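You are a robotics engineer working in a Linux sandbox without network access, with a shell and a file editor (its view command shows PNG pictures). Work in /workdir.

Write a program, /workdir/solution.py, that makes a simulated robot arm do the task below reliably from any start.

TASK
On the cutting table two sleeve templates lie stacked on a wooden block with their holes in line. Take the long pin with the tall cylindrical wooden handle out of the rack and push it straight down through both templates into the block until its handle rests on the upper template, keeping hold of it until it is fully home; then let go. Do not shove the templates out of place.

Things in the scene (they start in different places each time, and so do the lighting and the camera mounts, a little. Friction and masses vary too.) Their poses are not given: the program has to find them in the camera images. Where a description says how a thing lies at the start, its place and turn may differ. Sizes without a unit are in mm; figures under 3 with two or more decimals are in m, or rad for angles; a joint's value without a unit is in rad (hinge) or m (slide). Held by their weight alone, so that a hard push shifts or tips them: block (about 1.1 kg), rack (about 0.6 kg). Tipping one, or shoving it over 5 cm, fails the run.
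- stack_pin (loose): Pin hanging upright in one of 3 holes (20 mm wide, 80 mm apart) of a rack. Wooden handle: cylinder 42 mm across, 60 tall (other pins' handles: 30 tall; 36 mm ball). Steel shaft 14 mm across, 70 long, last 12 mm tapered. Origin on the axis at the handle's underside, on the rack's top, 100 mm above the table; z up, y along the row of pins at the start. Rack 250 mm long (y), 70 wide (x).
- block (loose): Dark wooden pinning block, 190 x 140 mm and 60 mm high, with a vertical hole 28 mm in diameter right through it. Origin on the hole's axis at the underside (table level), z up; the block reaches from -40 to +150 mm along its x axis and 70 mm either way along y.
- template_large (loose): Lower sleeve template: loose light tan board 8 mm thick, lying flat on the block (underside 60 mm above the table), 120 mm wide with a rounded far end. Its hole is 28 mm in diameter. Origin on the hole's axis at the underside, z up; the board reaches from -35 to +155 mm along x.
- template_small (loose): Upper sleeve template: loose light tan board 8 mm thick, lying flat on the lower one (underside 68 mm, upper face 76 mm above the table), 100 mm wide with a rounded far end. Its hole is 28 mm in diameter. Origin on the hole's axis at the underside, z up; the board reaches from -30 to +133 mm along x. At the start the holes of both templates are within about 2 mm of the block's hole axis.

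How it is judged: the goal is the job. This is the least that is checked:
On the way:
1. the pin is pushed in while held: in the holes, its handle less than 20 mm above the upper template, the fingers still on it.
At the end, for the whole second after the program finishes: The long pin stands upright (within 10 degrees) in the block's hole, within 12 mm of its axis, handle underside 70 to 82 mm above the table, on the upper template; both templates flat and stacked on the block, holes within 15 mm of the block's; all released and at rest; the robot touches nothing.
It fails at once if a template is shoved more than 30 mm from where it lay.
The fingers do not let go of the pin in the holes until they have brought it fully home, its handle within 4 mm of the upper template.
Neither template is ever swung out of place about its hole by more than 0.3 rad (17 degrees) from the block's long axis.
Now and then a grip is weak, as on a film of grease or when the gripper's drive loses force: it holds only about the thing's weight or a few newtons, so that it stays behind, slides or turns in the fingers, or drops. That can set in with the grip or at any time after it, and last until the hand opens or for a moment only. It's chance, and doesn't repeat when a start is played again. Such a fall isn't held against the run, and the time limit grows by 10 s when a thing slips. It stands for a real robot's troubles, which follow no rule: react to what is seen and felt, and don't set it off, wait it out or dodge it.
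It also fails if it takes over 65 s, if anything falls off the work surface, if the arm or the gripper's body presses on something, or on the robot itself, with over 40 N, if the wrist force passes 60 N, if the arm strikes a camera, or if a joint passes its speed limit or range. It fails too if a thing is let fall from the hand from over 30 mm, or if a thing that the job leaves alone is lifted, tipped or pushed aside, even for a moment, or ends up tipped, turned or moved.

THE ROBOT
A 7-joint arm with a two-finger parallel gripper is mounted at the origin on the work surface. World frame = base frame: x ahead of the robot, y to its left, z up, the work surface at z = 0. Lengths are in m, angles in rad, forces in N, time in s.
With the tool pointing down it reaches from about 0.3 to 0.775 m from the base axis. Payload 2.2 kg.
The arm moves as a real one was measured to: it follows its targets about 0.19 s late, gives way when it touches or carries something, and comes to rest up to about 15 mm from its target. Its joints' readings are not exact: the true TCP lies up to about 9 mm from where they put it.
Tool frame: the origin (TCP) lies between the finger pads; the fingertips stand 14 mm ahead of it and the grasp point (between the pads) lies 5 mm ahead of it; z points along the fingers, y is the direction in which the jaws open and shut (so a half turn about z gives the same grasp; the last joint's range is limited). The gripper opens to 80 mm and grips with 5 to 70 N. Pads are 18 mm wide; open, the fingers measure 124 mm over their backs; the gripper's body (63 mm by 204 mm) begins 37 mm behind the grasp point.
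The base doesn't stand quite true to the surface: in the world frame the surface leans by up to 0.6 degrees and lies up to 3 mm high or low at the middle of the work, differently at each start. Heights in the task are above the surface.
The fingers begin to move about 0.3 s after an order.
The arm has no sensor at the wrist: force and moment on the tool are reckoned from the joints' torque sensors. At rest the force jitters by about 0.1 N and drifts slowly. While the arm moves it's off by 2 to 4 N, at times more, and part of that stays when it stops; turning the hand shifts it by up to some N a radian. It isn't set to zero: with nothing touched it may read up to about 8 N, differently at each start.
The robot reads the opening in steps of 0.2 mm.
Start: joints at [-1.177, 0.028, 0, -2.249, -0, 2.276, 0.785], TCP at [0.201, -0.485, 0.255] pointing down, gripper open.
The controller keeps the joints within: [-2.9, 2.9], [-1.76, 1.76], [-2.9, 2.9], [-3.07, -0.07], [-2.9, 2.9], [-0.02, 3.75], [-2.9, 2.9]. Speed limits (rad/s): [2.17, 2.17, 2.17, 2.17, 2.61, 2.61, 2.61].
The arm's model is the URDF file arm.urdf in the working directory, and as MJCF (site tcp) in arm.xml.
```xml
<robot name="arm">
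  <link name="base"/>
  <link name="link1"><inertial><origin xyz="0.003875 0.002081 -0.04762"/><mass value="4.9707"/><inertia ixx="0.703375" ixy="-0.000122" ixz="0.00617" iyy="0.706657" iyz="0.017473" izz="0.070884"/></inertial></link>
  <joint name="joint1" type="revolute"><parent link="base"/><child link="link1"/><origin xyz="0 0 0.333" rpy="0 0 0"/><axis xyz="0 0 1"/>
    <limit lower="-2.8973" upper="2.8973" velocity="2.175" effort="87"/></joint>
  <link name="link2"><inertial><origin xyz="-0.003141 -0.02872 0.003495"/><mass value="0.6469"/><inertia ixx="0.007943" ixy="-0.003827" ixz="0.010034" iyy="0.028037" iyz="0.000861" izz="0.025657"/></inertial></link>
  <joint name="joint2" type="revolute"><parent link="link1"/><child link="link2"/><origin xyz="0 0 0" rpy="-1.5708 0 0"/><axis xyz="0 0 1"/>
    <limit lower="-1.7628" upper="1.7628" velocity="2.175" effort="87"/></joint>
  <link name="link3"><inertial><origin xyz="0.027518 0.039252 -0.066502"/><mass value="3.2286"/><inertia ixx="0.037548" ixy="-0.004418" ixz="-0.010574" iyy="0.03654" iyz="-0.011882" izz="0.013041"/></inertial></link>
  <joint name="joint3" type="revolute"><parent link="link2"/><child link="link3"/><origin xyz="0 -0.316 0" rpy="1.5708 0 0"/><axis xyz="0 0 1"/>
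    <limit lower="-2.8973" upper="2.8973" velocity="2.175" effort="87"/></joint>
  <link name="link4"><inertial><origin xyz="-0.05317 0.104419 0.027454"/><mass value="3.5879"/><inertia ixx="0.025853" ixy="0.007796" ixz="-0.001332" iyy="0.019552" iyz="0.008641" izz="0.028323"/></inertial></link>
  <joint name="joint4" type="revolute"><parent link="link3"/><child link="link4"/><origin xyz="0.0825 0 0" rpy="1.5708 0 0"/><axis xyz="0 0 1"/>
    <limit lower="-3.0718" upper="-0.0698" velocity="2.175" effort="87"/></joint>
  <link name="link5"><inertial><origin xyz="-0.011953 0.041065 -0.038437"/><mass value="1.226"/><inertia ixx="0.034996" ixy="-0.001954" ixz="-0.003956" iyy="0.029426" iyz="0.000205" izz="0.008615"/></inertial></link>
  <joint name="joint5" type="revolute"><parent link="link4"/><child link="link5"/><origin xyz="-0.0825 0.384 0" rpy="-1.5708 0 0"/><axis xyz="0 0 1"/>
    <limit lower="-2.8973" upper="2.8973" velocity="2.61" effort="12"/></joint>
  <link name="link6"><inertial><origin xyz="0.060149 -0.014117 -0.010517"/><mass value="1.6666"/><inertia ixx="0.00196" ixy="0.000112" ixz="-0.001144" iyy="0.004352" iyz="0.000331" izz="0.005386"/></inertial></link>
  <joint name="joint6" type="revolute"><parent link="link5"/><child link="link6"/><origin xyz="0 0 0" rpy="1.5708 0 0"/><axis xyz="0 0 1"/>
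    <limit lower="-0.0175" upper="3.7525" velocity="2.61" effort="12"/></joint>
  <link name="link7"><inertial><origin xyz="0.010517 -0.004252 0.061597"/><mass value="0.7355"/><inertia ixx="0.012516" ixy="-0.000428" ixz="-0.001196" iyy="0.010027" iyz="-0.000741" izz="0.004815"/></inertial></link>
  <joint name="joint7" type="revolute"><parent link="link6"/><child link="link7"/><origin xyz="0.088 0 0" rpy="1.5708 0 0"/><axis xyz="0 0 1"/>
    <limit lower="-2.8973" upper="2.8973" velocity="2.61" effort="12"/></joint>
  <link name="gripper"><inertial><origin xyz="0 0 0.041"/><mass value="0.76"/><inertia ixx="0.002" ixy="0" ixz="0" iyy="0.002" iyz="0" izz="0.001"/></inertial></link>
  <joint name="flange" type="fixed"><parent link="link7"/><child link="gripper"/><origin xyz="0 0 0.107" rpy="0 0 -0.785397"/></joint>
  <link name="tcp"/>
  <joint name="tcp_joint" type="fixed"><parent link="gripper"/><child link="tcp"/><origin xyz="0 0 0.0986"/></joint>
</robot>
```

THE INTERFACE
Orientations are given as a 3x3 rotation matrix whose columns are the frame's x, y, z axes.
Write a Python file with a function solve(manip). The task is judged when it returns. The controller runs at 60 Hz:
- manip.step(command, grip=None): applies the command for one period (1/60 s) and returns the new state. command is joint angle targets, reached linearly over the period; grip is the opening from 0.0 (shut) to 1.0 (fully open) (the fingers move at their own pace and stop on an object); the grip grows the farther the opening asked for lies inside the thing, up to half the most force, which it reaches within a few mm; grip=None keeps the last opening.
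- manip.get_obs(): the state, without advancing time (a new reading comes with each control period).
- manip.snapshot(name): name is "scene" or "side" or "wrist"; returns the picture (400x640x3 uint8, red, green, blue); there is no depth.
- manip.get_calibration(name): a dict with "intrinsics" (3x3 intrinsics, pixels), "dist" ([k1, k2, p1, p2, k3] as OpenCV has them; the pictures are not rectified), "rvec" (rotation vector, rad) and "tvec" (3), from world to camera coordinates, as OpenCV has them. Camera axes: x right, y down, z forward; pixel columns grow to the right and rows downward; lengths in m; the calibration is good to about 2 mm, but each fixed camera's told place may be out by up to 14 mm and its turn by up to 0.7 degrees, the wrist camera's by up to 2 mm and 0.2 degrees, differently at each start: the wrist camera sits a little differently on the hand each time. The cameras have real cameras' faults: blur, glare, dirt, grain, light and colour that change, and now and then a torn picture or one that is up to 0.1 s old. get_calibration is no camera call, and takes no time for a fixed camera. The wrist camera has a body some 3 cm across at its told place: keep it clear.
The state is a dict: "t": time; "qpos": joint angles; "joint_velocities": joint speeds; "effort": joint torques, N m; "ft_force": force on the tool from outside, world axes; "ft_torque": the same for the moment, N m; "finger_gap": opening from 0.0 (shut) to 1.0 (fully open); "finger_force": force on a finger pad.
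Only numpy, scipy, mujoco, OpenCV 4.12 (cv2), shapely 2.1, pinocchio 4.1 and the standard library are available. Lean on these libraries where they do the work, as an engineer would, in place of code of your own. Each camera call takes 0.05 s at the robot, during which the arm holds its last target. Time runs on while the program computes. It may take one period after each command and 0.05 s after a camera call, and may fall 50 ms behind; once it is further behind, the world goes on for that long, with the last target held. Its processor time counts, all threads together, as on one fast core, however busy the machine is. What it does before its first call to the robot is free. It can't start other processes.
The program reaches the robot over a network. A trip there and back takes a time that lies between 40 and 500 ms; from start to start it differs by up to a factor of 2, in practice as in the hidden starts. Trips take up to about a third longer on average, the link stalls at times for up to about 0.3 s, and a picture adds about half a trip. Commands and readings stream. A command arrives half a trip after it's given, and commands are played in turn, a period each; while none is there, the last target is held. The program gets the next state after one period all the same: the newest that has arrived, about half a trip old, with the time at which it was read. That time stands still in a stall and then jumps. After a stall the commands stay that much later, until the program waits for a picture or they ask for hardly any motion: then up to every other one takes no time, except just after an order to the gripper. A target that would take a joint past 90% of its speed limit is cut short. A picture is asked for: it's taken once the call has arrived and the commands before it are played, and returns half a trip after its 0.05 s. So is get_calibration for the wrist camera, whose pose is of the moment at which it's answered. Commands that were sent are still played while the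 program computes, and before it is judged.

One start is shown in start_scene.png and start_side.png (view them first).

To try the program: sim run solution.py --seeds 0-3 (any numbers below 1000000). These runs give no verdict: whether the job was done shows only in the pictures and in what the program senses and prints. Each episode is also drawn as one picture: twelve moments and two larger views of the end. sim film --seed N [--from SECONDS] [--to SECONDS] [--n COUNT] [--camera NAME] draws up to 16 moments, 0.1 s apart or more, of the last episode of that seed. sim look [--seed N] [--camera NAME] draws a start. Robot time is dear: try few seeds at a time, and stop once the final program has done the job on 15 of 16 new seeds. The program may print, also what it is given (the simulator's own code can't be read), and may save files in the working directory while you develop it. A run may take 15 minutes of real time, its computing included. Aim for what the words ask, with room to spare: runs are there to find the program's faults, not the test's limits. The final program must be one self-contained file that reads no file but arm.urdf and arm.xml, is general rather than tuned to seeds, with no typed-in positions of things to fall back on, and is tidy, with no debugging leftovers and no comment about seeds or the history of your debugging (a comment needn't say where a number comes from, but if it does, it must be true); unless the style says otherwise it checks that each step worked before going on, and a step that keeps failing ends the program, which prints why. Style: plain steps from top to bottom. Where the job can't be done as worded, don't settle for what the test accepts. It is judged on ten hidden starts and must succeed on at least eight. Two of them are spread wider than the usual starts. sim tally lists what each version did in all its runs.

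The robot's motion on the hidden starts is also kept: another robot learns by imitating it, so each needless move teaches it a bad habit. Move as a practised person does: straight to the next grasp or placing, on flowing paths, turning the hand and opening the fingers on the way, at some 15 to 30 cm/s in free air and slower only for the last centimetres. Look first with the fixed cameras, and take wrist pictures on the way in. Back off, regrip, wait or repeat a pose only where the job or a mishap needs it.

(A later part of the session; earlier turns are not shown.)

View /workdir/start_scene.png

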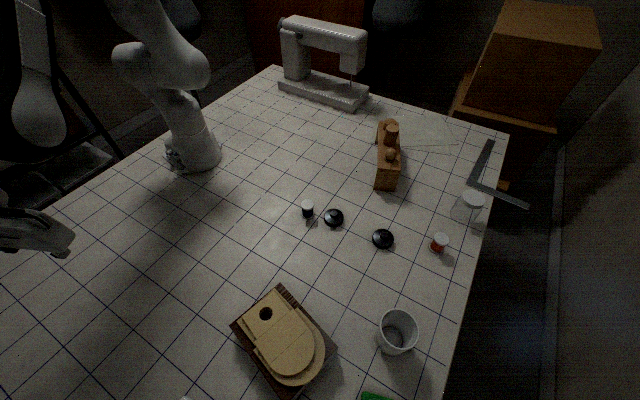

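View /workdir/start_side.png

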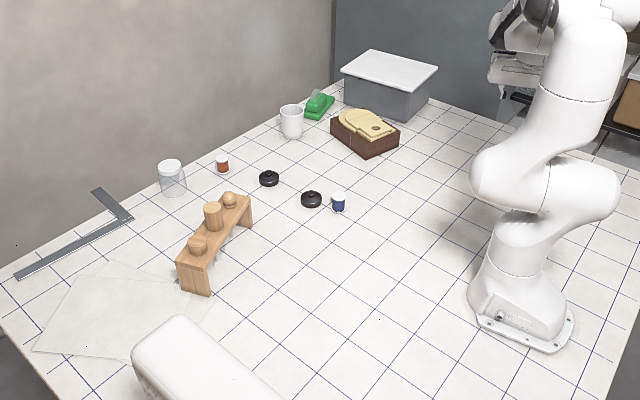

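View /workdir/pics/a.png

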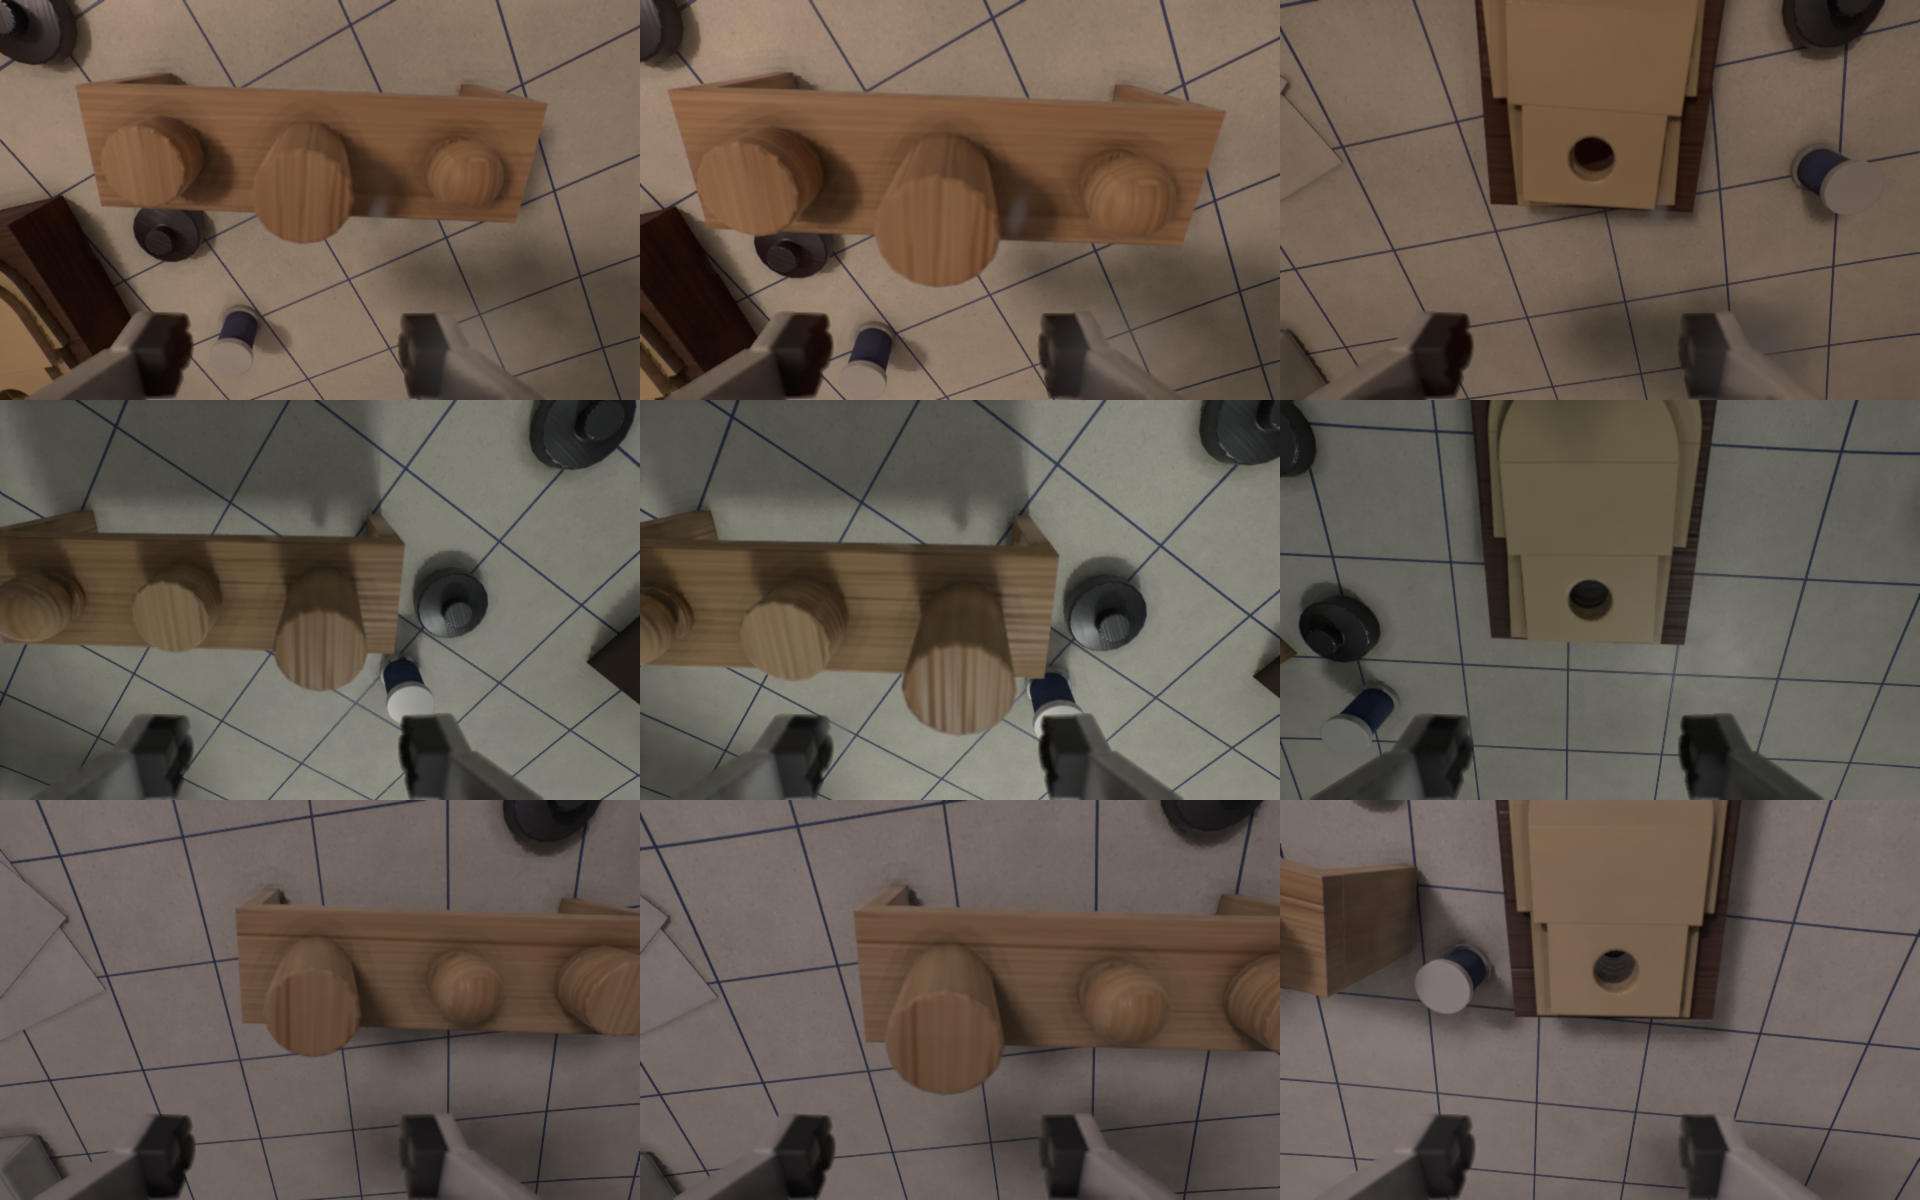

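```bash
cd /workdir; cat > dev/id.py <<'E'
import sys;sys.path.insert(0,'dev')
from p1 import *
import glob
from scipy.optimize import least_squares
from scipy.signal import savgol_filter
np.set_printoptions(precision=2,suppress=True,linewidth=200)
segs=[]
for fi,f in enumerate(sorted(glob.glob('data/p1_*'))):
    d=pickle.load(open(f,'rb'));L=d['log'];cuts=[0]+[p[3] for p in d['pics']]
    for a,b in zip(cuts,cuts[1:]):
        qc=np.array([l[0] for l in L[a:b]]);t=np.array([l[1]['t'] for l in L[a:b]]);q=np.array([l[1]['qpos'] for l in L[a:b]]);v=np.array([l[1]['joint_velocities'] for l in L[a:b]])
        off=t-np.arange(len(t))/60;t0=np.median(off)
        print(fi,len(t),np.percentile(off-t0,[0,5,50,95,100]))
        if fi==2 and a==0: qc,t,q,v=qc[:215],t[:215],q[:215],v[:215]
        tu,iu=np.unique(t,return_index=True);tt=t0+np.arange(len(t))/60
        q=np.array([np.interp(tt,tu,q[iu,j]) for j in range(7)]).T;v=np.array([np.interp(tt,tu,v[iu,j]) for j in range(7)]).T
        acc=savgol_filter(v,9,2,deriv=1,delta=1/60,axis=0)
        Js=[];tau=[]
        for k in range(len(q)):
            Dd.qpos[:]=q[k];Dd.qvel[:]=0;Dd.qacc[:]=0;M.opt.gravity[:]=0;Dd.qvel[:]=v[k];Dd.qacc[:]=acc[k];mujoco.mj_inverse(M,Dd);tau.append(Dd.qfrc_inverse.copy())
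            J=np.zeros((6,7));mujoco.mj_jacSite(M,Dd,J[:3],J[3:],0);Js.append(J)
        segs.append((fi,qc,q,v,np.array(Js),np.array(tau)))
Kq=np.array([40,30,50,25,35,25,10.]);Kqd=np.array([4,6,5,5,3,2,1.])
def res(x,show=False):
    out=[]
    for si,(fi,qc,q,v,J,tau) in enumerate(segs):
        n=np.arange(len(q));e=np.array([np.interp(n-x[si]*60,n,qc[:,j]) for j in range(7)]).T-q
        kx,kr,dx,dr,back=x[9:14]
        J=J.copy()
        zax=np.array([0,0,-1.]);J[:,:3]+=np.cross(J[:,3:].transpose(0,2,1),-back*zax).transpose(0,2,1)
        w=np.r_[[kx]*3,[kr]*3]*np.einsum('nij,nj->ni',J,e)-np.r_[[dx]*3,[dr]*3]*np.einsum('nij,nj->ni',J,v)
        T=Kq*e-x[14:21]*v+np.einsum('nij,ni->nj',J,w)-tau
        r=T-x[21+7*fi:28+7*fi]*np.sign(v)-x[42+7*fi:49+7*fi]
        out.append((r*(abs(v)>.01)).ravel())
        if show and si in(2,5): 
            for k in range(0,len(q),14): print(T[k],v[k])
    return np.r_[np.concatenate(out),.3*x[42:]]
x0=np.r_[[.2]*9,750,15,37,2,.1,Kqd,[.5]*21,[0]*21]
r=least_squares(res,x0,loss='soft_l1',f_scale=.2,x_scale='jac');x=r.x
print(x[:9],x[9:14],x[14:21],x[21:42].reshape(3,7),x[42:].reshape(3,7),np.std(r.fun),sep='\n');res(x,True)
E
python3 dev/id.py
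```

```text
0 194 [-0.01 -0.01  0.    0.    0.  ]
0 86 [-0.01 -0.01  0.    0.    0.  ]
0 239 [-0.01 -0.01  0.    0.    0.  ]
1 252 [-0.01 -0.01  0.    0.    0.  ]
1 86 [-0.01 -0.01  0.    0.    0.  ]
1 243 [-0.01 -0.01  0.    0.    0.  ]
2 277 [-0.27 -0.04  0.    0.    0.  ]
2 86 [-0.01 -0.01  0.    0.    0.  ]
2 247 [-0.01 -0.01  0.    0.    0.  ]
[0.22 0.23 0.23 0.21 0.21 0.21 0.32 0.32 0.33]
[398.99  17.77  37.26   2.39   0.09]
[5.33 6.48 6.44 5.44 2.71 2.27 1.21]
[[0.64 0.99 0.83 0.7  0.48 0.94 0.3 ]
 [0.83 0.89 0.78 0.63 1.12 0.75 0.36]
 [0.75 0.93 0.76 0.7  0.98 0.94 0.37]]
[[ 0.   -1.69  0.17  0.98 -0.   -0.   -0.  ]
 [-0.07 -1.54  0.2   0.92 -0.    0.15 -0.06]
 [-0.04 -1.63  0.2   0.97  0.21 -0.   -0.06]]
0.050621681058847935
[ 0.65 -1.54 -0.71  1.07  0.01  0.95  0.12] [ 0. -0. -0. -0.  0.  0. -0.]
[ 0.65 -1.54 -0.7   1.05  0.01  0.95  0.12] [ 0. -0. -0.  0.  0.  0. -0.]
[ 0.63 -1.46 -0.67  1.35  0.05  0.96  0.21] [ 0.01  0.    0.    0.   -0.    0.    0.  ]
[ 0.63 -1.22 -0.61  1.68  0.08  0.95  0.3 ] [ 0.03  0.    0.    0.   -0.    0.    0.02]
[ 0.62 -1.17 -0.68  1.66  0.08  0.93  0.3 ] [ 0.  0. -0.  0.  0. -0.  0.]
[ 0.54 -1.15 -0.72  1.65  0.08  0.93  0.29] [-0. -0. -0. -0. -0. -0. -0.]
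[ 0.54 -1.14 -0.72  1.63  0.08  0.92  0.29] [ 0. -0. -0.  0.  0.  0.  0.]
[ 0.56 -1.12 -0.7   1.63  0.08  0.92  0.29] [-0. -0.  0. -0. -0. -0. -0.]
[ 0.66 -1.43 -0.41  1.09  0.08  0.85  0.3 ] [ 0.03  0.   -0.    0.    0.    0.    0.01]
[ 0.66 -2.97  0.94  0.22  0.05  0.92  0.3 ] [ 0.23 -0.03 -0.   -0.07  0.    0.    0.12]
[ 0.58 -2.87  1.    0.25  0.04  0.92  0.31] [ 0.44 -0.24  0.11 -0.29  0.    0.03  0.31]
[ 0.57 -2.74  1.01  0.26  0.16  0.82  0.31] [ 0.64 -0.28  0.11 -0.26 -0.   -0.    0.43]
[ 0.61 -2.71  1.05  0.25  0.18  0.44  0.3 ] [ 0.67 -0.13  0.02 -0.09  0.   -0.    0.41]
[ 0.69 -2.74 -0.35  1.19  0.12  0.25  0.31] [ 0.45 -0.02  0.   -0.   -0.   -0.    0.26]
[ 0.81 -2.62 -0.5   1.67  0.07  0.24  0.3 ] [ 0.23 -0.   -0.11  0.   -0.    0.    0.06]
[ 0.94 -2.57 -0.43  1.67  0.04  0.21  0.15] [ 0.02  0.   -0.05  0.   -0.    0.   -0.  ]
[ 0.83 -2.56 -0.51  1.66  0.05  0.22  0.15] [-0.  0. -0. -0. -0. -0. -0.]
[ 0.9  -2.55 -0.43  1.66  0.04  0.22  0.15] [ 0. -0. -0. -0. -0.  0.  0.]
[ 0.89 -1.43 -0.5   0.99 -0.79  0.88 -0.43] [ 0.  0.  0.  0.  0. -0.  0.]
[ 0.86 -1.41 -0.52  0.98 -0.79  0.88 -0.43] [ 0.  0. -0. -0.  0. -0. -0.]
[ 0.88 -1.22 -0.46  1.5  -0.75  0.9  -0.36] [ 0.01 -0.   -0.   -0.   -0.    0.    0.  ]
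[ 0.83 -0.68 -0.48  1.54 -0.69  0.77 -0.23] [ 0.02  0.   -0.    0.02 -0.    0.   -0.  ]
[ 0.84 -0.7  -0.51  1.55 -0.7   0.75 -0.24] [ 0.    0.01 -0.    0.01  0.    0.   -0.  ]
[ 0.79 -0.68 -0.55  1.53 -0.7   0.76 -0.24] [ 0.  0. -0.  0. -0.  0.  0.]
[ 0.81 -0.71 -0.54  1.54 -0.7   0.76 -0.24] [-0.  0.  0. -0. -0.  0. -0.]
[ 0.81 -0.71 -0.53  1.53 -0.7   0.76 -0.24] [-0.  0.  0.  0.  0.  0. -0.]
[ 0.28 -0.72 -0.6   1.55 -0.65  0.72 -0.21] [ 0.   -0.   -0.04  0.   -0.    0.   -0.  ]
[-0.9  -0.67 -0.65  1.54 -0.58  0.4  -0.35] [-0.14  0.01 -0.12  0.04  0.   -0.    0.  ]
[-0.83 -0.62 -0.66  1.5  -0.38 -0.45 -0.41] [-0.45  0.08 -0.11  0.16  0.   -0.   -0.09]
[-0.83 -0.63 -0.69  1.53 -0.04 -0.6  -0.41] [-0.59  0.22 -0.06  0.41 -0.   -0.17 -0.06]
[-0.84 -0.69 -0.42  1.56  0.26 -0.58 -0.32] [-0.55  0.35  0.    0.59 -0.   -0.24  0.  ]
[-0.91 -0.71  0.87  1.55  0.46 -0.58  0.08] [-0.35  0.35  0.    0.55  0.   -0.22 -0.  ]
[-0.96 -0.73  0.98  1.54  0.24 -0.61  0.29] [-0.19  0.19  0.08  0.3   0.   -0.11  0.03]
[-1.08 -0.71  0.91  1.59 -0.02 -0.62  0.3 ] [-0.02  0.03  0.04  0.05 -0.   -0.02  0.03]
[-0.9  -0.94  0.94  1.63 -0.04 -0.61  0.31] [ 0.    0.    0.01  0.    0.   -0.    0.01]
[-1.01 -0.9   0.86  1.61 -0.04 -0.62  0.31] [-0.  0.  0.  0.  0.  0. -0.]
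```

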